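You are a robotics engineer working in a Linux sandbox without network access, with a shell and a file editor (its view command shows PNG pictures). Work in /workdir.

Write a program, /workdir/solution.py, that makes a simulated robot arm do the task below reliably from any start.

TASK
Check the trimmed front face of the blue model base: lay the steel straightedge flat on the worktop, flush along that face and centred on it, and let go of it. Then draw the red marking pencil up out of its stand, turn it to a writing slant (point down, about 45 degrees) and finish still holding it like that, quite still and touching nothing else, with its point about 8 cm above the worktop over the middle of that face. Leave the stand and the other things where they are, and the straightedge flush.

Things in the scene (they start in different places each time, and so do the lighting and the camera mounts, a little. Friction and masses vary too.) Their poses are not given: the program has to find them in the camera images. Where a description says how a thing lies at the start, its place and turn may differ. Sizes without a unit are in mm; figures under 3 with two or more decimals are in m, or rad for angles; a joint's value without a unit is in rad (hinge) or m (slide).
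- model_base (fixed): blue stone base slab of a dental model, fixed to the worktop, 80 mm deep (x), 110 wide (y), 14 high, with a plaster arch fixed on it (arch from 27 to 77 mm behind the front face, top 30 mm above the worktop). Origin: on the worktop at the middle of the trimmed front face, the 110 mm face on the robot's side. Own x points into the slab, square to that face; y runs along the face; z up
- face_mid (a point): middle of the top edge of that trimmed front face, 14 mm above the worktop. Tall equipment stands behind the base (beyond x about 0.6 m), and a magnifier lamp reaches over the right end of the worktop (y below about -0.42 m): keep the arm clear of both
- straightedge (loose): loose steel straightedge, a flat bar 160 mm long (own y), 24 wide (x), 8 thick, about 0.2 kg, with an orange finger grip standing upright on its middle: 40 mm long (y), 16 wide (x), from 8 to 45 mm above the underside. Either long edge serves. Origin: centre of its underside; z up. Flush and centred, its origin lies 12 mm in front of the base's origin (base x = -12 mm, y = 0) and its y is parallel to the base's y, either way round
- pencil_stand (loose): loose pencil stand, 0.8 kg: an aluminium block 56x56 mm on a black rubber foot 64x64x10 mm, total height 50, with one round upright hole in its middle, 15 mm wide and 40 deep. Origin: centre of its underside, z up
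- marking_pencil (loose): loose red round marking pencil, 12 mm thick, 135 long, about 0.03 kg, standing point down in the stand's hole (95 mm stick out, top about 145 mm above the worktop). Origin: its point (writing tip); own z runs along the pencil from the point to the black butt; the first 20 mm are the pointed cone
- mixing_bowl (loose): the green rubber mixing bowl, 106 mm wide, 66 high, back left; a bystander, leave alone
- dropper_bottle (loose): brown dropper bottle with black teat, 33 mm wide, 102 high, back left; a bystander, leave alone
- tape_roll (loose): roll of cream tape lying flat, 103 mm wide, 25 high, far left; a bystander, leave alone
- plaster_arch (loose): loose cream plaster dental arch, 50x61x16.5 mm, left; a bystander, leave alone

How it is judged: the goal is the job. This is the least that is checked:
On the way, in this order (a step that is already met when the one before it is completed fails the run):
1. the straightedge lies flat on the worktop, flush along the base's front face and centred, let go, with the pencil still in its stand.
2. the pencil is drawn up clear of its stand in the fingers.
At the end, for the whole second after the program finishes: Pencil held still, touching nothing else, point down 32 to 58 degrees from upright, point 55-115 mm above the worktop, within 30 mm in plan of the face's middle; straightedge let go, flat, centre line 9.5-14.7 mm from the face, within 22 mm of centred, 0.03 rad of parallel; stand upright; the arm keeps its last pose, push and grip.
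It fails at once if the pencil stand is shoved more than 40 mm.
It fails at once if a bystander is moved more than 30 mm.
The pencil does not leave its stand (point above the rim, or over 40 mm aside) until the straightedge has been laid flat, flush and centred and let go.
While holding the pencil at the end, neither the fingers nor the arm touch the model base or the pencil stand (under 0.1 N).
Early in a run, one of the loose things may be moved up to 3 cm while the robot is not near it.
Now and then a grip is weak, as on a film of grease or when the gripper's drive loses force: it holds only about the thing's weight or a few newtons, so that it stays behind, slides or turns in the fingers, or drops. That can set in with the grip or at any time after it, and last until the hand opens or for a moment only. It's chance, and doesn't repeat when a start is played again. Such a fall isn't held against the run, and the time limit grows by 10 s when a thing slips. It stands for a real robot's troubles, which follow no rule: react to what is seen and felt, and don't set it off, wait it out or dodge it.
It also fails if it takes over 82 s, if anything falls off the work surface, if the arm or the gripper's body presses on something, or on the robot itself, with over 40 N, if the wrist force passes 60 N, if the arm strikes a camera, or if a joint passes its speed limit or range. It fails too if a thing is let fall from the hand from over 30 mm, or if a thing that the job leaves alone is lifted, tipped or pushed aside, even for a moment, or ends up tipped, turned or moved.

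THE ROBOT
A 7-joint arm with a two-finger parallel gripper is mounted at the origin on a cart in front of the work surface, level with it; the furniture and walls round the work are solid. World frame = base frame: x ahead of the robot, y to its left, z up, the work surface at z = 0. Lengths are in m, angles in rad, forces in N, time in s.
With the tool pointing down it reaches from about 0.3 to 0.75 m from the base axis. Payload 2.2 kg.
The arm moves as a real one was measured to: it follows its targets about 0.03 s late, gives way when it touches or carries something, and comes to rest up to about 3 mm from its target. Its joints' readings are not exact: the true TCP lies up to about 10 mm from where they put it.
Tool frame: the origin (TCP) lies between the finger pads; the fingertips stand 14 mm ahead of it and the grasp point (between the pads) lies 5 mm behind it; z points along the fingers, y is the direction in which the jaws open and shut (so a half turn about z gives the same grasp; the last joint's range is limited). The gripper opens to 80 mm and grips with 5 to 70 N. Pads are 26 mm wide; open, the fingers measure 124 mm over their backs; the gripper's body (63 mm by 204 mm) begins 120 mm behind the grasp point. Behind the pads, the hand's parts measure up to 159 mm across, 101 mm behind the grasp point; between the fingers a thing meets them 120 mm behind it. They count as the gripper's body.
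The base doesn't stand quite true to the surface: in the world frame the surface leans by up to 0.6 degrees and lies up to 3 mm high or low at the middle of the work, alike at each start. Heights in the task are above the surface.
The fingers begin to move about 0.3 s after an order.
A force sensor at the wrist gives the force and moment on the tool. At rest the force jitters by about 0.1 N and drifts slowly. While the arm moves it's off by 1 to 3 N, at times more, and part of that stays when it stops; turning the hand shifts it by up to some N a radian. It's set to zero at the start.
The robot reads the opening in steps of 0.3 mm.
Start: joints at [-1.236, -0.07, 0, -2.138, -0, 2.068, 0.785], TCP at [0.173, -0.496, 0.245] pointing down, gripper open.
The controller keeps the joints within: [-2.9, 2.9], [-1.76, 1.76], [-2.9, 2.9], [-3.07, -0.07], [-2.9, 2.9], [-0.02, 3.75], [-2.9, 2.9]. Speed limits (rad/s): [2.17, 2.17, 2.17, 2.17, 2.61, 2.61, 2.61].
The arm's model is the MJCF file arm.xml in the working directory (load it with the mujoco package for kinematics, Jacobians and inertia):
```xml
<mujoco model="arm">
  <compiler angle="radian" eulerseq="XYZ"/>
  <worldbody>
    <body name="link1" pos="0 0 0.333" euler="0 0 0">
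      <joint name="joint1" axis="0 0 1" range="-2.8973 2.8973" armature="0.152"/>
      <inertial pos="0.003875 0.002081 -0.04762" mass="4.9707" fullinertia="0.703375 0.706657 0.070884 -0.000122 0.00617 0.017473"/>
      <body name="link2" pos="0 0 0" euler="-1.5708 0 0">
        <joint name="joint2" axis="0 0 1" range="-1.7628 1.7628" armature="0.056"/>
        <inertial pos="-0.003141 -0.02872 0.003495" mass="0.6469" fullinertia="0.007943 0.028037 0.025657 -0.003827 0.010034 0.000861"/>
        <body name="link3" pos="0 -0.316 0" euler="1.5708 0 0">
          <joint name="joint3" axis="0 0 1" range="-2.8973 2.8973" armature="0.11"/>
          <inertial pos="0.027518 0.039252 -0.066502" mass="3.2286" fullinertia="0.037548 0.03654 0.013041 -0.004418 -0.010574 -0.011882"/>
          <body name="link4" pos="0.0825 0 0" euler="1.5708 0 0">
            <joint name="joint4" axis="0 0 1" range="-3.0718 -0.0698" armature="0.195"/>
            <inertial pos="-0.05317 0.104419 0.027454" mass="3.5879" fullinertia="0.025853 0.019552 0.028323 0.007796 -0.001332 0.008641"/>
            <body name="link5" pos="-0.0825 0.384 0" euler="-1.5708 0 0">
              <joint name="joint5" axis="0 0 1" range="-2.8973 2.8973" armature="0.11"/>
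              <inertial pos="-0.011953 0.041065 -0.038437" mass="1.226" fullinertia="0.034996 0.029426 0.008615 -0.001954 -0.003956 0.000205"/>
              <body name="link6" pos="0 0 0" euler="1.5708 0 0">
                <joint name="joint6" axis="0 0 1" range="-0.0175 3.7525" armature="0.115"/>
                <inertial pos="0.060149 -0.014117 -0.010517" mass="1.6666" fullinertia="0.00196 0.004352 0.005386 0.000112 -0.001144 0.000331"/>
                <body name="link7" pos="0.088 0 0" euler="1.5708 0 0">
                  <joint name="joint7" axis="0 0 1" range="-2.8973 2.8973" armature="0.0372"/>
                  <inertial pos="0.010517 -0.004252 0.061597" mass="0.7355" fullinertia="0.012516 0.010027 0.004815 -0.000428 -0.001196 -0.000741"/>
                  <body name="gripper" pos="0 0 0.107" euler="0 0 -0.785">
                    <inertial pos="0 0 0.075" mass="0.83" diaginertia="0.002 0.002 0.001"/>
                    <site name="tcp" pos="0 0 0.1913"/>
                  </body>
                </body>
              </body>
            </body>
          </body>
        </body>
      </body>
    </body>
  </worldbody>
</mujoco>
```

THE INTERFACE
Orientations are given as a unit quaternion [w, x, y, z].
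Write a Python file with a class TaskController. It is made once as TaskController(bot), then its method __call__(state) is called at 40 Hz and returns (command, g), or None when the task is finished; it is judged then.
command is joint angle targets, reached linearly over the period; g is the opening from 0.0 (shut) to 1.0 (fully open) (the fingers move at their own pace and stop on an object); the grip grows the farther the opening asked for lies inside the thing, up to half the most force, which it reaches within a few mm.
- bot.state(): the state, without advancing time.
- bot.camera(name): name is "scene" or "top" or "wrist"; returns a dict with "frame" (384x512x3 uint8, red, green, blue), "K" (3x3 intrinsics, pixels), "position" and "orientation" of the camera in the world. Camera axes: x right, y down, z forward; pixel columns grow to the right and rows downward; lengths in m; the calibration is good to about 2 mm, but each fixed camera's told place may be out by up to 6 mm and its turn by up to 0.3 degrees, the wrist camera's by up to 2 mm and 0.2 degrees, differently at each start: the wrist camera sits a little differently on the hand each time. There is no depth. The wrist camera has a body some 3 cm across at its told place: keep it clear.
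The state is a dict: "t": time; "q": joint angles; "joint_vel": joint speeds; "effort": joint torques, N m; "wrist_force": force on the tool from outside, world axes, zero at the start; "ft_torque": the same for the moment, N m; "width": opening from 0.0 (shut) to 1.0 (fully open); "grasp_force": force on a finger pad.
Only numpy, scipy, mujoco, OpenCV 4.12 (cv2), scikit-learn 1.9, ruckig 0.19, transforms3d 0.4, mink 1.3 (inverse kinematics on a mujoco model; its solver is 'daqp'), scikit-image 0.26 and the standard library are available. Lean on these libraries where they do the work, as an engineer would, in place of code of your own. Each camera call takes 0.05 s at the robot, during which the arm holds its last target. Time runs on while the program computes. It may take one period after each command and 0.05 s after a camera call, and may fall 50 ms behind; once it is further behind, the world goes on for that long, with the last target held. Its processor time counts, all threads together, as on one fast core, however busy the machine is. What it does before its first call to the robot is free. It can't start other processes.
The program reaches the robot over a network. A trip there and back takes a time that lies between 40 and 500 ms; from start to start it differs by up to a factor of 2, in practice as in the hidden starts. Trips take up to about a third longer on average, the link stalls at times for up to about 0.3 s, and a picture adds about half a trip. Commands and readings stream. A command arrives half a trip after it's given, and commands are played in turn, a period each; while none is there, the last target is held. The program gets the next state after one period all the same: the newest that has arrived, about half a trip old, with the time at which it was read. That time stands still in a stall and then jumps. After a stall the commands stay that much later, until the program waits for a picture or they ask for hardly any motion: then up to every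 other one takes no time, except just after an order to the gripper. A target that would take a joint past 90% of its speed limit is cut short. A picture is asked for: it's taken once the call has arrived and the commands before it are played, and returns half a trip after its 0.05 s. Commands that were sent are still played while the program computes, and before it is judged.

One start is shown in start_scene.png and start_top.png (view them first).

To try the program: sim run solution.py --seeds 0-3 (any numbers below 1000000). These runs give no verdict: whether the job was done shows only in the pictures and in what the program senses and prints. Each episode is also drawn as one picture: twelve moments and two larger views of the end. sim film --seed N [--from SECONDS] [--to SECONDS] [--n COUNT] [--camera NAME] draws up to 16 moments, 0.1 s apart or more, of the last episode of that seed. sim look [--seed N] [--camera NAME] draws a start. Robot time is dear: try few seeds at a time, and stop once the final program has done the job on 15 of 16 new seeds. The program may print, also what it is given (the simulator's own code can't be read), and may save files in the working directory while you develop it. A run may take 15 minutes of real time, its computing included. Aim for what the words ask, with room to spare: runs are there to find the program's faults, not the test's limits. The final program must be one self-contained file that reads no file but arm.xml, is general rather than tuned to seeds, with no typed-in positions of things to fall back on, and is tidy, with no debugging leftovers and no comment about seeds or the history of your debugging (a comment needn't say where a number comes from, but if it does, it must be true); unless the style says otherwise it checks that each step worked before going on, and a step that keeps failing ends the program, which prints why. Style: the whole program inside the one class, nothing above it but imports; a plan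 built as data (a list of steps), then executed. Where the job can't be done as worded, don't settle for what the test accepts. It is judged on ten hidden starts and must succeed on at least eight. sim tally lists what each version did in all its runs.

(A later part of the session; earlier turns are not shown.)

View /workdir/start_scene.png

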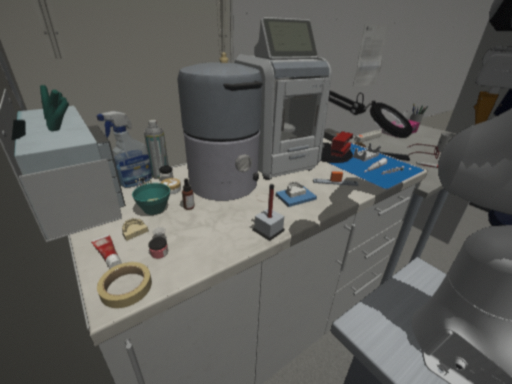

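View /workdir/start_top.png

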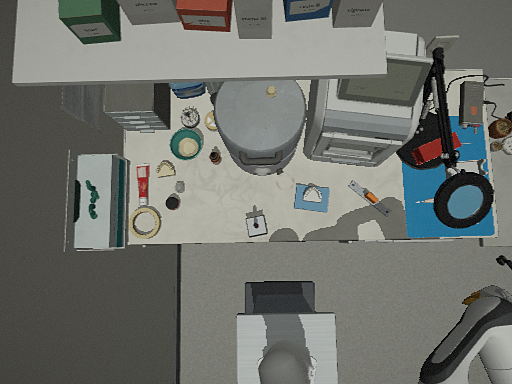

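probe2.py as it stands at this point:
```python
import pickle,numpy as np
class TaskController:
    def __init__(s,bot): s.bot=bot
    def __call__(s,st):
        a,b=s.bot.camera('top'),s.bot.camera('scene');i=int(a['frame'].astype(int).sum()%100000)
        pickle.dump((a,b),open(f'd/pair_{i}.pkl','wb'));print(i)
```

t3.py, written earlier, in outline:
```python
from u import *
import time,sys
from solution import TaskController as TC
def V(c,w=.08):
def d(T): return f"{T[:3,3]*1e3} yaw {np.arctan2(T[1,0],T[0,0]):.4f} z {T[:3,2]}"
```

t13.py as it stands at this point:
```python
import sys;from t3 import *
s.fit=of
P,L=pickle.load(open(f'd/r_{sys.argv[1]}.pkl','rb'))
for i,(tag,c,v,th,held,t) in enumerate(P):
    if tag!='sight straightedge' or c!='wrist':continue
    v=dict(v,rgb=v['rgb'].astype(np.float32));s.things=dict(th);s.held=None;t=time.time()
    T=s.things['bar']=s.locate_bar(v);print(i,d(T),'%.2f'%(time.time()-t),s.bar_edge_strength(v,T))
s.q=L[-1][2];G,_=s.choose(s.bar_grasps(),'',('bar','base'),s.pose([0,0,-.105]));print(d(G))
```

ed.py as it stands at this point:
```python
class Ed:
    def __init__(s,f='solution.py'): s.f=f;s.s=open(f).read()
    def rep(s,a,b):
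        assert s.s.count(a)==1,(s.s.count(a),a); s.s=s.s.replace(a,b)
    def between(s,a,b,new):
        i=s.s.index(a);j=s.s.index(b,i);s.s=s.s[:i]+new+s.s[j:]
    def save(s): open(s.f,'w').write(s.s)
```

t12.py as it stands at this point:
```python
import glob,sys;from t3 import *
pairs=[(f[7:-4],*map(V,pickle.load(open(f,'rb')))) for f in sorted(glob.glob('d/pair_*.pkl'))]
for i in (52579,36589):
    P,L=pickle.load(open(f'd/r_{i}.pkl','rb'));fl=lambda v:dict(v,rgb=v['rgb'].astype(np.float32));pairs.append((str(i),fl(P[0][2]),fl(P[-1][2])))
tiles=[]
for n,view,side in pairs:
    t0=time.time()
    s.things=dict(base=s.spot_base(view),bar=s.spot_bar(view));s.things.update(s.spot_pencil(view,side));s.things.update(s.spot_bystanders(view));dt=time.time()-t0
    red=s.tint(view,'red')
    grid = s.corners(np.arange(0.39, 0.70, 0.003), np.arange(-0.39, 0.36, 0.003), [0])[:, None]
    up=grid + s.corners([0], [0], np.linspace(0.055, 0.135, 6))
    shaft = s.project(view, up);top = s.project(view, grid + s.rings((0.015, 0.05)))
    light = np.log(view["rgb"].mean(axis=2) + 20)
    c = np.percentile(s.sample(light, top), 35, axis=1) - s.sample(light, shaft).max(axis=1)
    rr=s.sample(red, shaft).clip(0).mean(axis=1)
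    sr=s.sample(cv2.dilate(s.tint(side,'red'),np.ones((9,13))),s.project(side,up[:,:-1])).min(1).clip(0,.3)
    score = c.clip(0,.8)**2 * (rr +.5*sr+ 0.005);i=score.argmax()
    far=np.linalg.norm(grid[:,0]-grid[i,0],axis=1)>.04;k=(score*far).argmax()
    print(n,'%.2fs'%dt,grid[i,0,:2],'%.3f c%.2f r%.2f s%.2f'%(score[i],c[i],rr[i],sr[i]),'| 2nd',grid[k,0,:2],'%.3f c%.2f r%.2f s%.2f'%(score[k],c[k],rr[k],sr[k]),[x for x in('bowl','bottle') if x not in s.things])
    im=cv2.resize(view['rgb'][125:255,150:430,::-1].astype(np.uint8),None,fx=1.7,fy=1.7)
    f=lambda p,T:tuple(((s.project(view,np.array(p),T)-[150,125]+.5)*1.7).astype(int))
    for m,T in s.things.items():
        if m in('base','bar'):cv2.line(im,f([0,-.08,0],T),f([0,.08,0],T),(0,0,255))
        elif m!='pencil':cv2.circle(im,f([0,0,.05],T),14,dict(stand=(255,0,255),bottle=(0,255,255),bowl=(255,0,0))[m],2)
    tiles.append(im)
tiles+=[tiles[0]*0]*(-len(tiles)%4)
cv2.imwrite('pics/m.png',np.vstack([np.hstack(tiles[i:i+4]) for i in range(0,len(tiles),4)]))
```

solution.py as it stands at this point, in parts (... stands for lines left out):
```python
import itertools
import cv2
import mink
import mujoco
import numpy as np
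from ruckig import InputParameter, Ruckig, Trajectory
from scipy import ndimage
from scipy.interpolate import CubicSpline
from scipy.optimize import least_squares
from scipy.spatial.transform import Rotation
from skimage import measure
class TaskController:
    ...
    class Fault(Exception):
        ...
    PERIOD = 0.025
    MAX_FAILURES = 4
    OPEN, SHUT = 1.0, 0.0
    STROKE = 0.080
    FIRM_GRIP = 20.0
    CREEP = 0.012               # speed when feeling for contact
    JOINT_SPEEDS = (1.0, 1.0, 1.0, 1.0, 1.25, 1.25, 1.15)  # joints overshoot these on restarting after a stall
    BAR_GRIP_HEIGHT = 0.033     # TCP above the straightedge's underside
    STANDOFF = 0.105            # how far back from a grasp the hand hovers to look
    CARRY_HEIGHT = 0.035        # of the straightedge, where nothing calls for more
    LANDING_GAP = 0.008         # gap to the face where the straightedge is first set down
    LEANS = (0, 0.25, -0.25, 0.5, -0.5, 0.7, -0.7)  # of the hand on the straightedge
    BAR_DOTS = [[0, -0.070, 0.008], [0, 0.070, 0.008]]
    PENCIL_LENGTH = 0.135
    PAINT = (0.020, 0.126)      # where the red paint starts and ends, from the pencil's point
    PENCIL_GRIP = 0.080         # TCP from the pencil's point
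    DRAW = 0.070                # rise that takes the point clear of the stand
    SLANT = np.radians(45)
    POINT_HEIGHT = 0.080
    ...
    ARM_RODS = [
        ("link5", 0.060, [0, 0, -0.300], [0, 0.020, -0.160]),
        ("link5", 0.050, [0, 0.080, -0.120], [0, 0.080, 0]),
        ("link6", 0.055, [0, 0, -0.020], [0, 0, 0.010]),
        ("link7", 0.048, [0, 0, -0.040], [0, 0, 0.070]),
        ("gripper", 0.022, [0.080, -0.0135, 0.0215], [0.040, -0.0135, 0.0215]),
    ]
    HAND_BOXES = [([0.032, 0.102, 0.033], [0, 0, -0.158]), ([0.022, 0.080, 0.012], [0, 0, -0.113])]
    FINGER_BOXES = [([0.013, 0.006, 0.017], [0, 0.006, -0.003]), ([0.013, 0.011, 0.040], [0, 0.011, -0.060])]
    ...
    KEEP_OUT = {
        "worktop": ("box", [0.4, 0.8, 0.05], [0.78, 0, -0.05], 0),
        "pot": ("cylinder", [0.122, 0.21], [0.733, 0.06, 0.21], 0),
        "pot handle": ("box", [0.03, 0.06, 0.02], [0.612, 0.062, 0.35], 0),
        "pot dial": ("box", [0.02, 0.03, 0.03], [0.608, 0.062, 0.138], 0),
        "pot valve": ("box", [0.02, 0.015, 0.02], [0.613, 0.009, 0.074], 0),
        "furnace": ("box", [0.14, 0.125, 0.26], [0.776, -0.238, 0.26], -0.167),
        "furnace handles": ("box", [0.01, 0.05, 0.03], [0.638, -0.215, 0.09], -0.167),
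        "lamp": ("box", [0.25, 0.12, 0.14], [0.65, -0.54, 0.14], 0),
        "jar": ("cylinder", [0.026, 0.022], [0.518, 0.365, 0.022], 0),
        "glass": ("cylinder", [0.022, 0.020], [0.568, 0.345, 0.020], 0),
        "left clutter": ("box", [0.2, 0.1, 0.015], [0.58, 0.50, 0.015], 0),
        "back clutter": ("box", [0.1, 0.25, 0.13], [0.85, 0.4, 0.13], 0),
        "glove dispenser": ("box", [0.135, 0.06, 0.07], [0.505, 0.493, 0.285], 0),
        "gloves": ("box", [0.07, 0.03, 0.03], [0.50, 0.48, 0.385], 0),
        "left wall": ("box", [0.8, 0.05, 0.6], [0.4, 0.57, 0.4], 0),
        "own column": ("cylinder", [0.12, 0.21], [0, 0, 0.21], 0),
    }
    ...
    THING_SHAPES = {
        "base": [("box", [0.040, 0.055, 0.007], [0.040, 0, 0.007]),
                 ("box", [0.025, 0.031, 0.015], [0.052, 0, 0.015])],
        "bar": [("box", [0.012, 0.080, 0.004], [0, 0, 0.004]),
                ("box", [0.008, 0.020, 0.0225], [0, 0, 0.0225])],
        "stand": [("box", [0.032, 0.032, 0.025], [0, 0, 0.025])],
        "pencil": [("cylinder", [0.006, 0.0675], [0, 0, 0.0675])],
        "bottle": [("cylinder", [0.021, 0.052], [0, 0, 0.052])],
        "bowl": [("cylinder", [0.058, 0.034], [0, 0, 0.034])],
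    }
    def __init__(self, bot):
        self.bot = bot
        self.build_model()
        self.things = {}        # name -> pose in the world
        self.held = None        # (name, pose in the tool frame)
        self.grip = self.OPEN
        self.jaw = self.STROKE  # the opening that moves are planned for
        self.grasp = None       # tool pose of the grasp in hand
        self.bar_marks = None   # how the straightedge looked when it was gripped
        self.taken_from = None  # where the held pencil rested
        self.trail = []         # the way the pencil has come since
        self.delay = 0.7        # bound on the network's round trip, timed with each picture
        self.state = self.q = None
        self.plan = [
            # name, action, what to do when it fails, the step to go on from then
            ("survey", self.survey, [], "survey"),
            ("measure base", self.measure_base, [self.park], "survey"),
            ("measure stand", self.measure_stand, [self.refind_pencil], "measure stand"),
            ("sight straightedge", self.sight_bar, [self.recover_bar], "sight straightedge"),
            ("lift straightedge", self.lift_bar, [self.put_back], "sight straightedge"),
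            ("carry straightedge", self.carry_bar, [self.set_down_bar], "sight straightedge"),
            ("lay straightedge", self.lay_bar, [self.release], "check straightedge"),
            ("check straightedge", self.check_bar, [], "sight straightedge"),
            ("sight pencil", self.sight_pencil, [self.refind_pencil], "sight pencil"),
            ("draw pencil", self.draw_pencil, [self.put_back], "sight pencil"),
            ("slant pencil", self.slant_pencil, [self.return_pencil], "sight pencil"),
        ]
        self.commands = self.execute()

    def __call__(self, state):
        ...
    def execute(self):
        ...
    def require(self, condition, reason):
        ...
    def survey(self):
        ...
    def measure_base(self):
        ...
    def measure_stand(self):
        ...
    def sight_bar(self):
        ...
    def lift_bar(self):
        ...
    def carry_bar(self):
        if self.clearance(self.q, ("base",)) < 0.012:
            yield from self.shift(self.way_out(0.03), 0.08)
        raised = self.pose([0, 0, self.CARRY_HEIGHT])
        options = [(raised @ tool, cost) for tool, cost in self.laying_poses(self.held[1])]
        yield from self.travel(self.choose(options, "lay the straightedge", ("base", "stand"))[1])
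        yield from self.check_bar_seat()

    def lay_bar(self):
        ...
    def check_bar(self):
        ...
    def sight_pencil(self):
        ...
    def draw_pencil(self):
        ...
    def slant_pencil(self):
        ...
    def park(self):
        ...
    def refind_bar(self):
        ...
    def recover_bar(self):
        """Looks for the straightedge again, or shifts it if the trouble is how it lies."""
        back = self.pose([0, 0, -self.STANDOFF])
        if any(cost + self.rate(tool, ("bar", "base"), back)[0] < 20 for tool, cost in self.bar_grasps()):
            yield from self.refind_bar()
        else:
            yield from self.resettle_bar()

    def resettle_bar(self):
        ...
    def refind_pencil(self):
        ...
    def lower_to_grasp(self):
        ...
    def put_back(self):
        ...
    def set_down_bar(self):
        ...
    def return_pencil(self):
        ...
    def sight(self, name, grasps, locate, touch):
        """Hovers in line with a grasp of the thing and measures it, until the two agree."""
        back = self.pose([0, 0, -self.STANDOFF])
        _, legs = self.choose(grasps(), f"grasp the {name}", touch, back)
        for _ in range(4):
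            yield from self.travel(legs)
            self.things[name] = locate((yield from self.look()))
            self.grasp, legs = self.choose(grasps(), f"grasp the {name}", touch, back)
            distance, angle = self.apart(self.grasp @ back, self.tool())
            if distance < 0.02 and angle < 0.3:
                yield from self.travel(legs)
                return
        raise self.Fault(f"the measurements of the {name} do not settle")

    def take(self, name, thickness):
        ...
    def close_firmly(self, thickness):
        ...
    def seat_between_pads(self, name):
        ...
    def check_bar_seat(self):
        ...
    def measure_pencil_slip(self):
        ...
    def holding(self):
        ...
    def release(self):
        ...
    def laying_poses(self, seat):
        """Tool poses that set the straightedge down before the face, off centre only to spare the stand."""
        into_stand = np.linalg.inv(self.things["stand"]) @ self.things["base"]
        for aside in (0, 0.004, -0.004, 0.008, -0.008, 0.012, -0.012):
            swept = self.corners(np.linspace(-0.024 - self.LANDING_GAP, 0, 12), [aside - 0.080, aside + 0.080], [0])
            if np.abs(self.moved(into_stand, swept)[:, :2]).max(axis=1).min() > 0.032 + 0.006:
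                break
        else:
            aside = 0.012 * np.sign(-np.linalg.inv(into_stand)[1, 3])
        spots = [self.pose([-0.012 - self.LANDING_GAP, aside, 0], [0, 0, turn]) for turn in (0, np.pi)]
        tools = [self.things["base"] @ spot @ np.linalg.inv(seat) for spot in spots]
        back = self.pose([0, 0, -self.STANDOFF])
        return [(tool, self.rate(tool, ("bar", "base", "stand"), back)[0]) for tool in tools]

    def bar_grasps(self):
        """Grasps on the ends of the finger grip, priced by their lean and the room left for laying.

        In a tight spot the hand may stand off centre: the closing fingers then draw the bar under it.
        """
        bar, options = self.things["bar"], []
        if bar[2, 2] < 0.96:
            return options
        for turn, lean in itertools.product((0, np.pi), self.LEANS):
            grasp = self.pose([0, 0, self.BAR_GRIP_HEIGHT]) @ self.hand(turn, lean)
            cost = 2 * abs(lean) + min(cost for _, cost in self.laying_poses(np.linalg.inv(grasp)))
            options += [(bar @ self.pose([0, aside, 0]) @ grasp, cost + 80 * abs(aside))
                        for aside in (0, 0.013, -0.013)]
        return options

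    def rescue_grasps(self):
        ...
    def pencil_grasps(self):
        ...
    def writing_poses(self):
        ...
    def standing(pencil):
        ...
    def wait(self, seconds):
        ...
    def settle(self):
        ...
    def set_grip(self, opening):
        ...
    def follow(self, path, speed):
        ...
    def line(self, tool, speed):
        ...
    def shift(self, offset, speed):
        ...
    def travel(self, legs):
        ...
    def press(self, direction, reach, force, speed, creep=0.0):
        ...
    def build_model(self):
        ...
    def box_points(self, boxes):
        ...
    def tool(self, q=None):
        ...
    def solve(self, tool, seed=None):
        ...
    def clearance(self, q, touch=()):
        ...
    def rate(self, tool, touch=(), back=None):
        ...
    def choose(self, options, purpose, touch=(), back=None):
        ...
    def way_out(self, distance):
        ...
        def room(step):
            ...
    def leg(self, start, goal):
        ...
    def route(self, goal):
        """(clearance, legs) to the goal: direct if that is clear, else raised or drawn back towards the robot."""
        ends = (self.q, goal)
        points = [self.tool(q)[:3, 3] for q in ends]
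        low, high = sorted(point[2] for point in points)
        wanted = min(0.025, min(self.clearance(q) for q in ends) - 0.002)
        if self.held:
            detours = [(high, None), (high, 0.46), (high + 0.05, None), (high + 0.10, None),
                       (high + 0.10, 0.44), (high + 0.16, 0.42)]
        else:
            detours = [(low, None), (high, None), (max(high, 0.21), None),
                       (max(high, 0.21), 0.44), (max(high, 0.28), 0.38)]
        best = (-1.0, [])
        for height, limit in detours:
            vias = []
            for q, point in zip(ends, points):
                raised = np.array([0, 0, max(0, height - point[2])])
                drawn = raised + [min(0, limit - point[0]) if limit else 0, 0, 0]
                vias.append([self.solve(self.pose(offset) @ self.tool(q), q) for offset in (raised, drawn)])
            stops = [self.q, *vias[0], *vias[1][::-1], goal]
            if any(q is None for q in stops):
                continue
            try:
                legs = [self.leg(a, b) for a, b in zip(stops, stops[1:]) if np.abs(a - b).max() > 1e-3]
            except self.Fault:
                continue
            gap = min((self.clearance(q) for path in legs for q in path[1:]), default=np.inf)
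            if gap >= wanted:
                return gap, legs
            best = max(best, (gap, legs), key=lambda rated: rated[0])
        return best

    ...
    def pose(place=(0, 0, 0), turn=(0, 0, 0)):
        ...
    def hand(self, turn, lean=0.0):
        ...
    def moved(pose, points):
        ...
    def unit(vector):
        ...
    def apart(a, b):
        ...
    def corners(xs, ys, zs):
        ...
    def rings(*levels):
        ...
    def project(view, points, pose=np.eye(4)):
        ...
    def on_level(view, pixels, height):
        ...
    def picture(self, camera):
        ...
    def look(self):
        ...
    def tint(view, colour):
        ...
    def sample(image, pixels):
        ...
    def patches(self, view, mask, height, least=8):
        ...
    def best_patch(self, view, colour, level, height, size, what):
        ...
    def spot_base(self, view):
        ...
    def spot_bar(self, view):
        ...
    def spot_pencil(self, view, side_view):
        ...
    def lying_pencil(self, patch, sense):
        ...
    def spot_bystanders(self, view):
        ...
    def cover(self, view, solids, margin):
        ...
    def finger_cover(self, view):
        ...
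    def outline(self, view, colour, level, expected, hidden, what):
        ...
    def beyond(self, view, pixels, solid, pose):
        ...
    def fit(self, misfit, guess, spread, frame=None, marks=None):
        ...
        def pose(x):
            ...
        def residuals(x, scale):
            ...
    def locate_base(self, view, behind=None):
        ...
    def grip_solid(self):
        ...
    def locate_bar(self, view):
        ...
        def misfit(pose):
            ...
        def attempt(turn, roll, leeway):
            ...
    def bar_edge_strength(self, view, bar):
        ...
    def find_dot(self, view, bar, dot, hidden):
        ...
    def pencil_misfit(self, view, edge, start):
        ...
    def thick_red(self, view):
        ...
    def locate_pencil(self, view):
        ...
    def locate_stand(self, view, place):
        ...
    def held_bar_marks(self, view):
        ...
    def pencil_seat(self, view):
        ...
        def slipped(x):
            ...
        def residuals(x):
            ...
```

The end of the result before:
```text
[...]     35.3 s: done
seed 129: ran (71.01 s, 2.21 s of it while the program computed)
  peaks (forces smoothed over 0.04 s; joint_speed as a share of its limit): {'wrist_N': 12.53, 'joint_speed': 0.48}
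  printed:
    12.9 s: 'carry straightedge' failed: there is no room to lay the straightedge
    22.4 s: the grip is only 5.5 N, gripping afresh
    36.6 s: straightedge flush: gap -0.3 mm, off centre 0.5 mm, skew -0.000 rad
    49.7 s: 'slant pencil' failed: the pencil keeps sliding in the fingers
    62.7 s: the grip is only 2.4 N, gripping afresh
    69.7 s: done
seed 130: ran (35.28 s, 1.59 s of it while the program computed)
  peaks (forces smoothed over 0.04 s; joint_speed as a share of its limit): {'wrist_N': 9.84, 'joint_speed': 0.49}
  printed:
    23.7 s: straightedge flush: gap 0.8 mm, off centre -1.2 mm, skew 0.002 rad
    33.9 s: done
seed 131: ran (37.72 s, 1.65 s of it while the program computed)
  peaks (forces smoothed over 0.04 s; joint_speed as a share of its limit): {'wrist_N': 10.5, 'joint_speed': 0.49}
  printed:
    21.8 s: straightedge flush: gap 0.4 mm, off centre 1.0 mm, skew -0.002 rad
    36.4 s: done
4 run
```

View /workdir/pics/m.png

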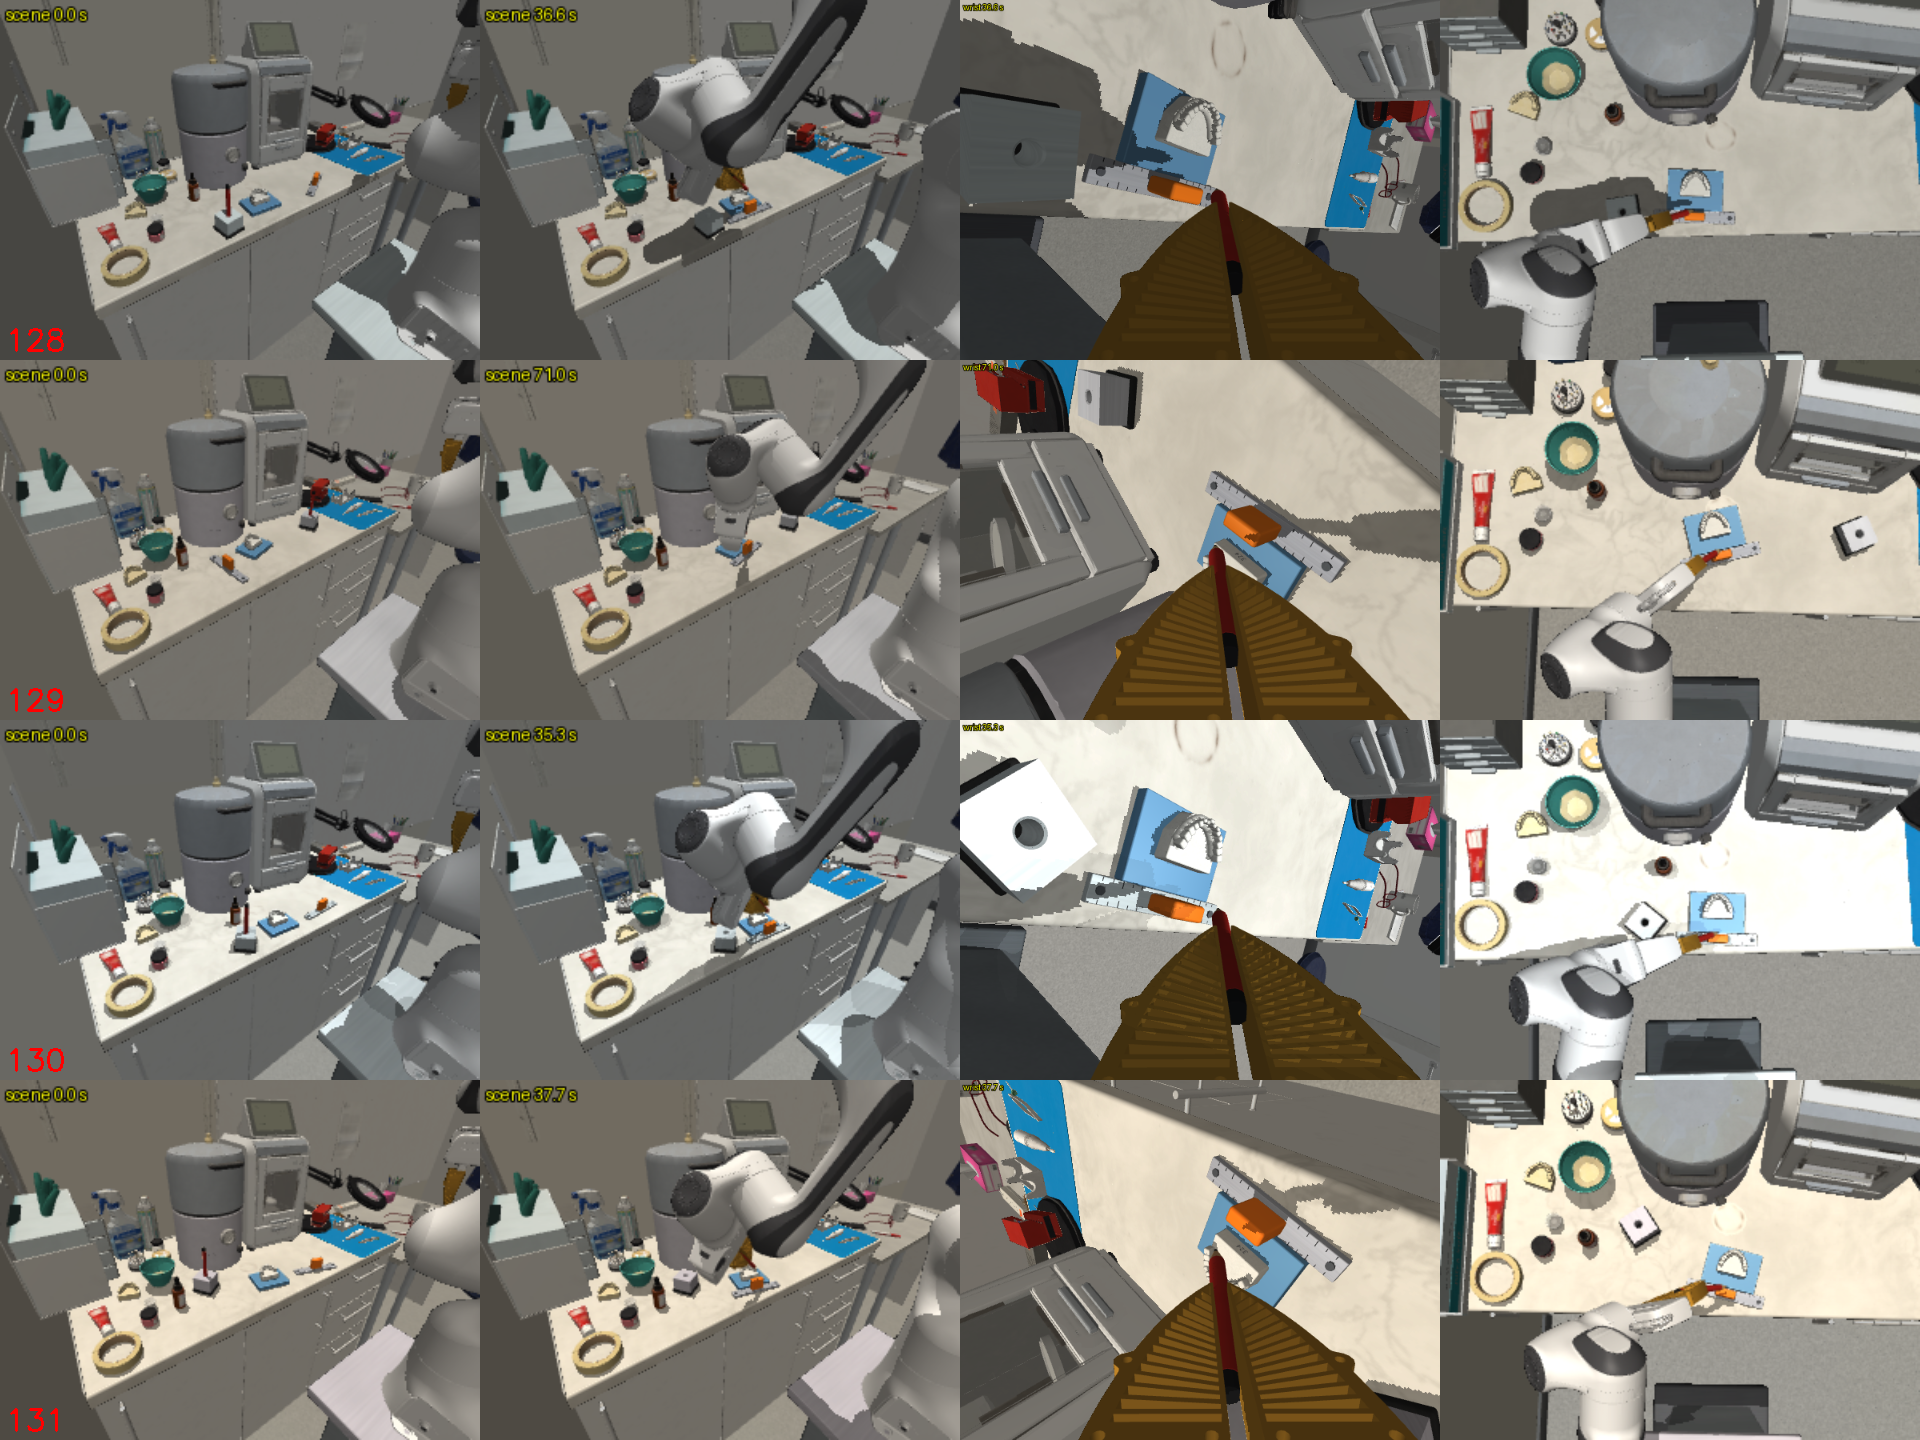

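```bash
cd /workdir && cat mock.py; sim film --seed 129 --from 5 --to 35 --n 16 --camera top
```

```text
import sys,pickle,os,time,io,contextlib,numpy as np
from solution import TaskController as TC
LIM=np.array([2.17]*4+[2.61]*3)
class M(TC):
    def __init__(s,true,rough,inject=None): super().__init__(None);s.true,s.rough,s.inject=true,rough,inject;s.w=1.;s.delay=.25
    def picture(s,c): s.extra+=.25;return {'tool':s.tool()}
    def spot_base(s,v): return s.rough['base']
    def spot_bar(s,v): return s.rough['bar'] if s.state['t']<1 else s.true['bar']
    def spot_pencil(s,v,w): return {k:(s.rough if s.state['t']<1 else s.true)[k] for k in('stand','pencil')}
    def spot_bystanders(s,v): return {k:s.rough[k] for k in('bottle','bowl') if k in s.rough}
    def locate_base(s,v,behind=None): return s.true['base']
    def locate_bar(s,v): return s.true['bar']
    def locate_pencil(s,v): s.things['stand']=s.true['stand'];return s.true['pencil']
    def held_bar_marks(s,v): return np.zeros(2)
    def pencil_seat(s,v):
        if s.inject=='slide' and s.taken_from is not None:
            s.n=getattr(s,'n',0)+1
            if s.n<3: return s.held[1]@s.pose([0,0,-.004])
        return s.held[1]
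    def set_grip(s,o):
        if o>0 and s.held: s.true[s.held[0]]=s.tool()@s.held[1]
        s.w=o or ((.47 if abs(s.tool()[:3,1]@s.things['bar'][:3,1])>.7 else .17) if s.tool()[2,3]<.06 and s.tool()[2,3]>.02 else .12);yield from s.wait(.8)
    def press(s,d,reach,f,speed=.012,creep=0):
        hit={.043:.035,round(s.LANDING_GAP+.01,4):s.LANDING_GAP}.get(round(reach,4))
        yield from s.wait(.5);yield from s.line(s.pose(d*(hit or reach))@s.tool(),speed)
        if hit: yield from s.wait(1)
        return bool(hit)
def run(a):
    k,seed,inject=a;r=np.random.default_rng(seed);rough=dict(S[k]);c=TC.pose
    for _ in range(200):
        true=dict(rough)
        if seed: true['bar']=c(np.r_[r.uniform(-.021,.021,2),0])@rough['bar']@c(turn=[0,0,r.normal(0,.1)])
        m=M(true,rough,inject);m.things={n:T for n,T in true.items() if n!='bar'}
        P=m.moved(true['bar'],m.load_points['bar']);ok=True
        for n,T,(kind,h,ce) in m.furniture[1:]+[(n,T,x) for n,T in m.things.items() for x in m.THING_SHAPES[n]]:
            x,y,z=np.abs((P-T[:3,3])@T[:3,:3]-ce).T
            ok&=np.linalg.norm(np.maximum(np.array([x,y,z] if kind=='box' else [np.hypot(x,y),z])-np.c_[h],0),axis=0).min()>.004
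        if ok or not seed: break
    m.things={};m.extra=0;q=np.array([-1.236,-.07,0,-2.138,0,2.068,.785]);t=0;vm=0;cm=(1,0);out=io.StringIO();cpu=0;am=0;v0=0;sp=9
    with contextlib.redirect_stdout(out):
        while True:
            t0=time.process_time();o=m(dict(t=t,q=q,joint_vel=q*0,width=m.w,grasp_force=35.,wrist_force=np.zeros(3)));cpu+=max(0,time.process_time()-t0-.025)
            if o is None:break
            v=(o[0]-q)/.025;vm=max(vm,np.abs(v/LIM).max());am=max(am,np.abs(v-v0).max()/.025);v0=v;q=o[0].copy();t+=.025
            sp=min(sp,np.minimum(q-m.model.jnt_range[:,0],m.model.jnt_range[:,1]-q).min())
            if round(t*40)%6==0 and m.things:
                cm=min(cm,(m.clearance(q,('bar','base','pencil','stand')),t))
    txt=out.getvalue();ok='done' in txt
    return ok,t+m.extra+cpu,f"{k}/{seed} {'ok' if ok else 'FAIL'} t{t+m.extra+cpu:.0f} cpu{cpu:.1f} v{vm:.2f} a{am:.0f} c{cm[0]*1e3:.0f}@{cm[1]:.0f} lim{sp:.2f} "+' | '.join(l for l in txt.splitlines() if 'flush' not in l and 'done' not in l),cm[0],vm,am
S=pickle.load(open('d/scenes.pkl','rb'))
if __name__=='__main__':
    from multiprocessing import Pool
    R=Pool(4).map(run,[(k,s and s*100+k,sys.argv[2] if len(sys.argv)>2 else None) for k in range(40) for s in range(int(sys.argv[1]))])
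    for r in R:
        if not r[0] or r[3]<.006 or r[4]>.8 or r[5]>14 or (len(sys.argv)<3 and (r[1]>52 or 'fail' in r[2])): print(r[2][:330])
    print(sum(r[0] for r in R),len(R),'time mean/max',np.mean([r[1] for r in R]),max(r[1] for r in R))
picture: /workdir/pics/part_1_129.png
```

View /workdir/pics/part_1_129.png

```bash
cd /workdir && ls d/pair_* > d/before.txt; sim run probe2.py --seeds 129 | grep -v -e drawn -e peaks; cat > t13.py <<'EOF'
import glob,sys;from t3 import *
import mock
from multiprocessing import Pool
new=[f for f in glob.glob('d/pair_*.pkl') if f not in open('d/before.txt').read()]
fs=['d/pair_35267.pkl']+new
mock.S=[]
for f in fs:
    a,b=map(V,pickle.load(open(f,'rb')))
    s.things=dict(base=s.spot_base(a),bar=s.spot_bar(a));s.things.update(s.spot_pencil(a,b));s.things.update(s.spot_bystanders(a))
    print({k:T[:2,3].round(3) for k,T in s.things.items()})
    for dx in(0,-.006,.006):
      for dy in(0,-.008,-.016): mock.S.append({k:s.pose([dx,dy,.003])@T for k,T in s.things.items()})
if __name__=='__main__':
  for r in Pool(4).map(mock.run,[(k,0,None) for k in range(len(mock.S))]): print(r[2][:300])
EOF
OMP_NUM_THREADS=1 OPENBLAS_NUM_THREADS=1 python t13.py
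```

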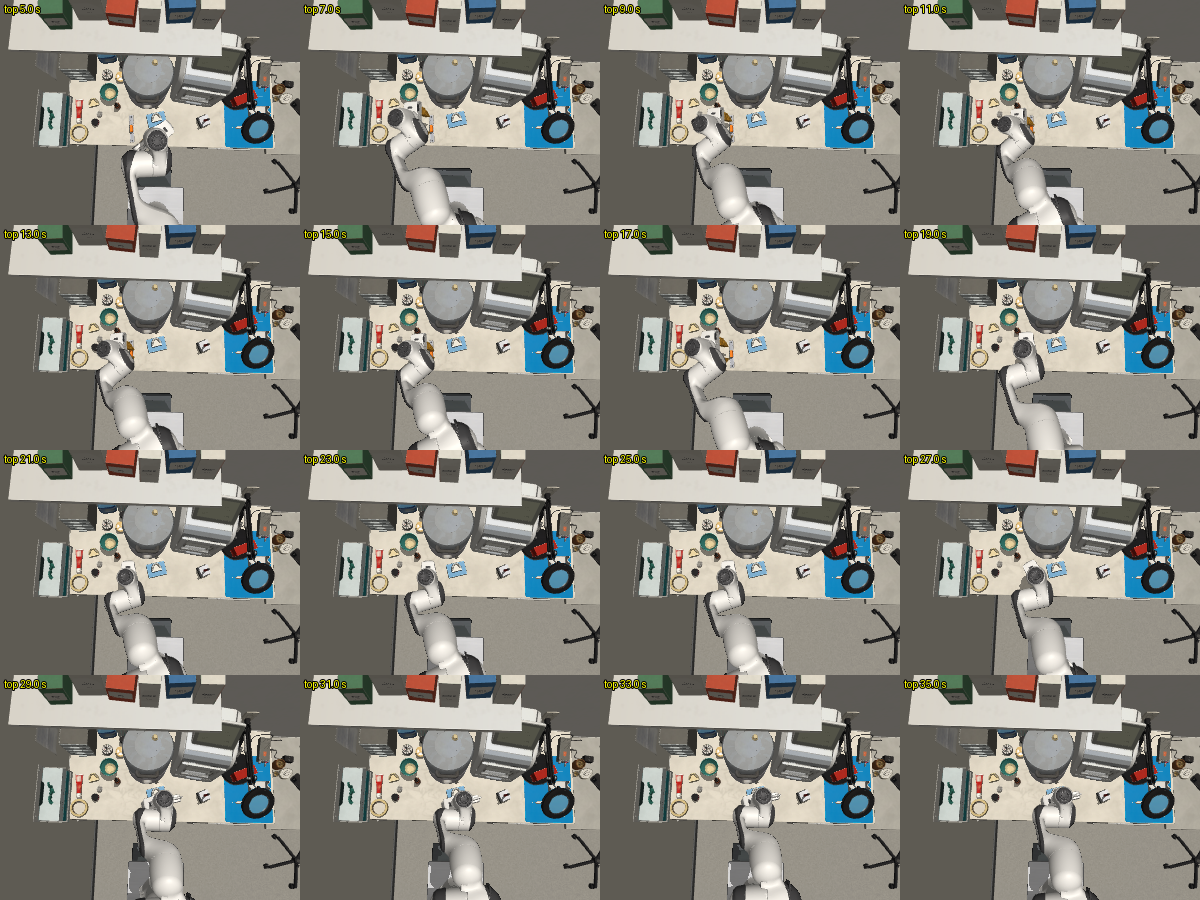

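```text
seed 129: ran (1.68 s)
  printed:
    97041
1 run
{'base': array([ 0.463, -0.032]), 'bar': array([ 0.532, -0.251]), 'stand': array([0.54 , 0.264]), 'pencil': array([0.54 , 0.264]), 'bowl': array([0.698, 0.312]), 'bottle': array([0.666, 0.222])}
{'base': array([ 0.5  , -0.006]), 'bar': array([0.5  , 0.141]), 'stand': array([ 0.534, -0.27 ]), 'pencil': array([ 0.534, -0.27 ]), 'bowl': array([0.687, 0.288]), 'bottle': array([0.609, 0.24 ])}
0/0 ok t36 cpu1.2 v0.46 a3 c9@22 lim0.49 
1/0 ok t36 cpu1.0 v0.46 a3 c9@22 lim0.50 
2/0 ok t39 cpu1.5 v0.46 a3 c9@22 lim0.51 
3/0 ok t36 cpu1.1 v0.46 a3 c15@22 lim0.48 
4/0 ok t36 cpu1.1 v0.46 a3 c15@22 lim0.49 
5/0 ok t36 cpu1.0 v0.46 a3 c15@22 lim0.50 
6/0 ok t37 cpu1.3 v0.46 a3 c3@23 lim0.50 
7/0 ok t38 cpu1.4 v0.46 a3 c3@23 lim0.51 
8/0 ok t39 cpu1.4 v0.45 a3 c3@23 lim0.52 
9/0 ok t50 cpu1.1 v0.46 a4 c12@17 lim0.25 11.5 s: 'carry straightedge' failed: there is no room to lay the straightedge
10/0 ok t51 cpu1.2 v0.46 a4 c9@15 lim0.24 12.5 s: 'carry straightedge' failed: there is no room to lay the straightedge
11/0 FAIL t49 cpu1.0 v0.46 a4 c9@15 lim0.37 12.5 s: 'carry straightedge' failed: there is no room to lay the straightedge | 23.8 s: 'carry straightedge' failed: there is no room to lay the straightedge | 34.0 s: 'carry straightedge' failed: there is no room to lay the straightedge | 44.3 s: 'carry s
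12/0 ok t49 cpu1.0 v0.46 a4 c12@17 lim0.25 11.4 s: 'carry straightedge' failed: there is no room to lay the straightedge
13/0 ok t51 cpu1.2 v0.46 a4 c9@15 lim0.24 12.4 s: 'carry straightedge' failed: there is no room to lay the straightedge
14/0 FAIL t49 cpu0.9 v0.46 a4 c9@15 lim0.36 12.4 s: 'carry straightedge' failed: there is no room to lay the straightedge | 23.8 s: 'carry straightedge' failed: there is no room to lay the straightedge | 33.9 s: 'carry straightedge' failed: there is no room to lay the straightedge | 44.2 s: 'carry s
15/0 ok t50 cpu1.3 v0.46 a4 c12@17 lim0.25 11.5 s: 'carry straightedge' failed: there is no room to lay the straightedge
16/0 ok t51 cpu1.2 v0.46 a5 c9@15 lim0.24 12.5 s: 'carry straightedge' failed: there is no room to lay the straightedge
17/0 FAIL t48 cpu1.0 v0.46 a4 c21@9 lim0.38 11.5 s: 'carry straightedge' failed: there is no room to lay the straightedge | 22.4 s: 'carry straightedge' failed: there is no room to lay the straightedge | 32.6 s: 'carry straightedge' failed: there is no room to lay the straightedge | 42.9 s: 'carry s
```

```bash
cd /workdir && cat > t14.py <<'EOF'
import sys;from t13 import *
import contextlib
M=mock.M
def near(m,q,touch=()):
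    out=[];F,T=m.furniture,m.things
    for f in F:
        m.furniture,m.things=[f],{};out.append((m.clearance(q,touch),f[0]))
    for n in T:
        m.furniture,m.things=[],{n:T[n]};out.append((m.clearance(q,touch),n))
    m.furniture,m.things=F,T;c,n=min(out);return '%s%.0f'%(n,c*1e3)
P=lambda *a:print(*a,file=sys.stderr)
oc,orr,ol=M.choose,M.route,M.leg
def choose(m,o,p,touch=(),back=None):
    P('==',p,'t%.1f'%m.state['t'],'q',m.q.round(2),near(m,m.q))
    if 'lay' in p:
        for t,c in o: q=m.solve(t);P('  opt',c,m.rate(t,touch)[0],None if q is None else (q.round(2),near(m,q,touch)))
    r=oc(m,o,p,touch,back);P('  -> z',r[0][:3,2].round(2),len(r[1]));return r
def route(m,g):
    r=orr(m,g);P('   route',g.round(2),near(m,g),'gap %.0f'%(r[0]*1e3),len(r[1]),min(((m.clearance(q),near(m,q)) for l in r[1] for q in l[1:]),default=0));return r
def leg(m,a,b):
    try: return ol(m,a,b)
    except m.Fault as e: P('     leg',e);raise
M.choose,M.route,M.leg=choose,route,leg
M.MAX_FAILURES=1
for k in map(int,sys.argv[1:]): P(mock.run((k,0,None))[2])
EOF
OMP_NUM_THREADS=1 OPENBLAS_NUM_THREADS=1 python t14.py 11 7 2>&1 | cut -c1-200
```

```text
== look at the base t0.1 q [-1.24 -0.07  0.   -2.14  0.    2.07  0.78] back clutter50
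   route [-0.08 -0.16  0.   -2.6   0.14  2.63  0.33] pot handle38 gap 38 1 (np.float64(0.03799382499086874), 'pot handle38')
  -> z [ 0.19  0.05 -0.98] 1
== grasp the bar t2.1 q [-0.08 -0.16  0.   -2.6   0.14  2.63  0.33] pot handle38
   route [ 0.58  0.27 -0.04 -2.03 -0.47  2.   -0.02] bottle48 gap 38 5 (np.float64(0.03752058755979977), 'pot handle38')
   route [ 0.43  0.12 -0.03 -2.19 -0.29  2.2  -0.24] pot41 gap 29 5 (np.float64(0.02922142263546534), 'pot handle29')
  -> z [ 0.02 -0.48 -0.88] 5
== grasp the bar t7.0 q [ 0.58  0.27 -0.04 -2.03 -0.47  2.   -0.02] bottle48
   route [ 0.58  0.27 -0.04 -2.03 -0.47  2.   -0.02] bottle48 gap inf 0 0
  -> z [ 0.02 -0.48 -0.88] 0
== lay the straightedge t12.5 q [ 0.53  0.35 -0.08 -2.14 -0.54  2.2   0.01] bottle34
  opt 4.73186906134023 inf (array([ 1.54, -0.23, -1.73, -2.85, -0.03,  3.33, -2.84]), 'back clutter50')
  opt inf inf (array([ 0.02,  0.44, -0.  , -1.91, -0.12,  1.86,  0.6 ]), 'pot-48')
11/0 FAIL t15 cpu0.8 v0.46 a4 c22@10 lim0.37 12.5 s: 'carry straightedge' failed: there is no room to lay the straightedge | Giving up at 'carry straightedge': it keeps failing
== look at the base t0.1 q [-1.24 -0.07  0.   -2.14  0.    2.07  0.78] back clutter50
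   route [-0.09 -0.06 -0.   -2.42 -0.    2.35  0.89] pot handle31 gap 31 1 (np.float64(0.031389096448655514), 'pot handle31')
  -> z [-0. -0. -1.] 1
== grasp the bar t2.0 q [-0.09 -0.06 -0.   -2.42 -0.    2.35  0.89] pot handle31
   route [-0.63  0.23  0.05 -2.06  0.31  2.26 -1.01] furnace19 gap 19 1 (np.float64(0.018975094949690935), 'furnace19')
  -> z [ 0.13  0.21 -0.97] 1
== grasp the bar t4.4 q [-0.63  0.23  0.05 -2.06  0.31  2.26 -1.01] furnace19
   route [-0.63  0.23  0.05 -2.06  0.31  2.26 -1.01] furnace19 gap inf 0 0
  -> z [ 0.13  0.21 -0.97] 0
== lay the straightedge t10.8 q [-0.63  0.31  0.07 -2.19  0.37  2.47 -1.07] furnace39
  opt 2.8527993819361974 0.9232668765760754 (array([-0.11, -0.07,  0.02, -2.79, -0.14,  2.96,  1.02]), 'back clutter50')
  opt 0.7758448992965405 0.030428837888921107 (array([-0.1 ,  0.17,  0.  , -2.3 ,  0.03,  2.22, -2.28]), 'pot handle29')
   route [-0.1   0.17  0.   -2.3   0.03  2.22 -2.28] base22 gap 22 3 (np.float64(0.022477713962017747), 'base22')
  -> z [-0.24  0.05 -0.97] 3
== grasp the pencil t22.7 q [-0.1   0.14  0.   -2.13  0.03  2.03 -2.28] pot handle15
   route [ 0.44  0.2  -0.   -1.92 -0.    2.12 -2.18] pot handle37 gap 3 5 (np.float64(0.0030986022138453084), 'pot handle3')
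   route [ 0.44  0.2  -0.   -1.92 -0.    2.12 -2.44] pot handle32 gap 3 5 (np.float64(0.0030986022138453084), 'pot handle3')
   route [ 0.44  0.2  -0.   -1.92 -0.    2.12 -1.92] pot handle32 gap 3 2 (np.float64(0.0031063392305267067), 'pot handle3')
   route [ 0.44  0.2  -0.   -1.92 -0.    2.12 -1.66] pot handle42 gap 3 5 (np.float64(0.0030986022138453084), 'pot handle3')
  -> z [ 0.  0. -1.] 2
== grasp the pencil t24.7 q [ 0.44  0.2  -0.   -1.92 -0.    2.12 -1.92] pot handle32
   route [ 0.44  0.2  -0.   -1.92 -0.    2.12 -1.92] pot handle32 gap inf 0 0
  -> z [ 0.  0. -1.] 0
== slant the pencil t30.5 q [ 0.44  0.24 -0.   -1.96 -0.    2.2  -1.92] stand30
   route [ 0.53  0.05 -0.1  -2.42 -0.88  2.05 -1.54] bar31 gap 30 3 (np.float64(0.030001215378562804), 'stand30')
   route [-0.41 -0.32 -0.02 -2.86  1.41  2.49  0.12] bar31 gap 31 5 (np.float64(0.03146735305669256), 'bar31')
   route [ 0.46  0.27 -0.08 -2.09 -0.64  1.82 -1.45] bar31 gap 30 4 (np.float64(0.030001215378562804), 'stand30')
   route [-0.66 -0.08  0.08 -2.59  1.04  2.17  0.02] bar31 gap 31 5 (np.float64(0.031274873705005056), 'pot handle31')
  -> z [ 0.14 -0.69 -0.71] 3
7/0 ok t39 cpu2.7 v0.46 a3 c3@23 lim0.51 
{'base': array([ 0.463, -0.032]), 'bar': array([ 0.532, -0.251]), 'stand': array([0.54 , 0.264]), 'pencil': array([0.54 , 0.264]), 'bowl': array([0.698, 0.312]), 'bottle': array([0.666, 0.222])}
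{'base': array([ 0.5  , -0.006]), 'bar': array([0.5  , 0.141]), 'stand': array([ 0.534, -0.27 ]), 'pencil': array([ 0.534, -0.27 ]), 'bowl': array([0.687, 0.288]), 'bottle': array([0.609, 0.24 ])}
```

```bash
cd /workdir && cp solution.py v_final1.py && cat > e_d.py <<'EOF'
from ed import Ed
e=Ed()
e.rep('''        back = self.pose([0, 0, -self.STANDOFF])
        return [(tool, self.rate(tool, ("bar", "base", "stand"), back)[0]) for tool in tools]
''','''        back, raised = self.pose([0, 0, -self.STANDOFF]), self.pose([0, 0, self.CARRY_HEIGHT])
        touch = ("bar", "base", "stand")
        return [(raised @ tool, self.rate(tool, touch, back)[0] + 0.2 * self.rate(raised @ tool, touch)[0])
                for tool in tools]
''')
e.rep('"""Tool poses that set the straightedge down before the face, off centre only to spare the stand."""','"""Tool poses from which to lower the straightedge before the face, off centre only to spare the stand."""')
e.rep('''        raised = self.pose([0, 0, self.CARRY_HEIGHT])
        options = [(raised @ tool, cost) for tool, cost in self.laying_poses(self.held[1])]
        yield from self.travel(self.choose(options, "lay the straightedge", ("base", "stand"))[1])
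''','''        try:
            _, legs = self.choose(self.laying_poses(self.held[1]), "lay the straightedge", ("base", "stand"))
        except self.Fault:
            self.awkward_grasps.append(self.grasp)
            raise
        yield from self.travel(legs)
''')
e.rep('''        self.taken_from = None''','''        self.awkward_grasps = []  # grasps of the straightedge that left no room to lay it
        self.taken_from = None''')
e.rep('''            options += [(bar @''','''            cost += 20 * sum(self.apart(bar @ grasp, awkward)[1] < 0.15 for awkward in self.awkward_grasps)
            options += [(bar @''')
e.between('        if self.held:\n            detours','            stops = [self.q','''        # height, furthest x, whether to draw back before rising
        if self.held:
            detours = [(high, None, False), (high, 0.46, False), (high + 0.05, None, False), (high + 0.10, None, False),
                       (high + 0.10, 0.44, False), (high + 0.16, 0.42, False)]
        else:
            above = max(high, 0.21)
            detours = [(low, None, False), (high, None, False), (above, None, False), (above, 0.44, False),
                       (above, 0.39, True), (max(high, 0.28), 0.38, False), (max(high, 0.28), 0.34, True)]
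        best = (-1.0, [])
        for height, limit, back_first in detours:
            vias = []
            for q, point in zip(ends, points):
                up = np.array([0, 0, max(0, height - point[2])])
                back = np.array([min(0, limit - point[0]) if limit else 0, 0, 0])
                vias.append([self.solve(self.pose(offset) @ self.tool(q), q)
                             for offset in (back if back_first else up, up + back)])
''')
e.save()
EOF
python e_d.py; cat > t15.py <<'EOF'
import glob,sys;from t3 import *
import mock
from multiprocessing import Pool
S0=list(mock.S)
for f in sorted(glob.glob('d/pair_*.pkl')):
    a,b=map(V,pickle.load(open(f,'rb')))
    s.things=dict(base=s.spot_base(a),bar=s.spot_bar(a));s.things.update(s.spot_pencil(a,b));s.things.update(s.spot_bystanders(a));S0.append(s.things)
rng=np.random.default_rng(int(sys.argv[1]) if sys.argv[1].isdigit() else 0);mock.S=[];jobs=[]
for k,sc in enumerate(S0):
    for r in range(5):
        off=[rng.uniform(-.007,.005),rng.uniform(-.018,.003),.003]
        mock.S.append({n:s.pose(off)@T for n,T in sc.items()});jobs.append((len(mock.S)-1,0 if r<3 else 1000+len(jobs),None))
if __name__=='__main__':
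  R=Pool(4).map(mock.run,jobs)
  for r in R:
    if not r[0] or r[3]<.007 or r[1]>55 or 'fail' in r[2]: print(r[2][:260])
  print(sum(r[0] for r in R),len(R),'time mean/max',np.mean([r[1] for r in R]),max(r[1] for r in R),'v',max(r[4] for r in R))
EOF
export OMP_NUM_THREADS=1 OPENBLAS_NUM_THREADS=1; python t13.py; python t15.py 0
```

```text
{'base': array([ 0.463, -0.032]), 'bar': array([ 0.532, -0.251]), 'stand': array([0.54 , 0.264]), 'pencil': array([0.54 , 0.264]), 'bowl': array([0.698, 0.312]), 'bottle': array([0.666, 0.222])}
{'base': array([ 0.5  , -0.006]), 'bar': array([0.5  , 0.141]), 'stand': array([ 0.534, -0.27 ]), 'pencil': array([ 0.534, -0.27 ]), 'bowl': array([0.687, 0.288]), 'bottle': array([0.609, 0.24 ])}
0/0 ok t38 cpu1.2 v0.46 a4 c16@8 lim0.49 
1/0 ok t40 cpu1.5 v0.46 a4 c15@8 lim0.50 
2/0 ok t40 cpu1.6 v0.46 a4 c14@8 lim0.51 
3/0 ok t38 cpu1.2 v0.46 a4 c21@21 lim0.48 
4/0 ok t38 cpu1.1 v0.46 a4 c21@8 lim0.46 
5/0 ok t40 cpu1.6 v0.46 a4 c19@8 lim0.50 
6/0 ok t40 cpu1.3 v0.46 a4 c10@8 lim0.50 
7/0 ok t41 cpu1.6 v0.46 a4 c9@8 lim0.51 
8/0 ok t40 cpu1.5 v0.46 a4 c8@8 lim0.52 
9/0 ok t41 cpu1.3 v0.45 a3 c28@3 lim0.06 
10/0 ok t41 cpu1.2 v0.45 a3 c28@3 lim0.06 
11/0 ok t41 cpu1.2 v0.45 a3 c26@9 lim0.06 
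12/0 ok t40 cpu1.1 v0.45 a4 c34@30 lim0.06 
13/0 ok t41 cpu1.2 v0.45 a4 c32@35 lim0.06 
14/0 ok t40 cpu1.2 v0.45 a4 c29@35 lim0.06 
15/0 ok t42 cpu1.2 v0.45 a4 c28@4 lim0.06 
16/0 ok t42 cpu1.2 v0.45 a4 c25@10 lim0.06 
17/0 ok t44 cpu1.2 v0.44 a4 c21@13 lim0.06 
78/1078 ok t39 cpu0.7 v0.46 a3 c4@8 lim0.49 
87/0 ok t38 cpu1.5 v0.48 a4 c4@6 lim0.40 
88/1088 ok t45 cpu1.4 v0.48 a7 c7@14 lim0.06 
89/1089 ok t38 cpu1.4 v0.48 a4 c3@3 lim0.40 
210/0 FAIL t4 cpu0.3 v0.44 a3 c50@0 lim0.41 3.2 s: 'sight straightedge' failed: there is no room to grasp the bar | Giving up at 'sight straightedge': there is no room to grasp the bar
211/0 FAIL t4 cpu0.3 v0.44 a3 c50@0 lim0.41 3.2 s: 'sight straightedge' failed: there is no room to grasp the bar | Giving up at 'sight straightedge': there is no room to grasp the bar
212/0 ok t39 cpu0.6 v0.47 a5 c7@7 lim0.10 
213/1213 FAIL t6 cpu0.4 v0.46 a3 c11@5 lim0.10 4.9 s: 'sight straightedge' failed: there is no room to grasp the bar | Giving up at 'sight straightedge': there is no room to grasp the bar
214/1214 ok t44 cpu1.0 v0.48 a5 c6@26 lim0.06 
255/0 ok t43 cpu1.2 v0.48 a4 c7@13 lim0.54 
256/0 ok t43 cpu1.3 v0.48 a4 c7@13 lim0.53 
257/0 ok t43 cpu1.3 v0.48 a4 c7@13 lim0.51 
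258/1258 ok t43 cpu1.2 v0.48 a4 c5@13 lim0.52 
287 290 time mean/max 38.4127017308853 51.413448316998405 v 0.4925654069161038
```

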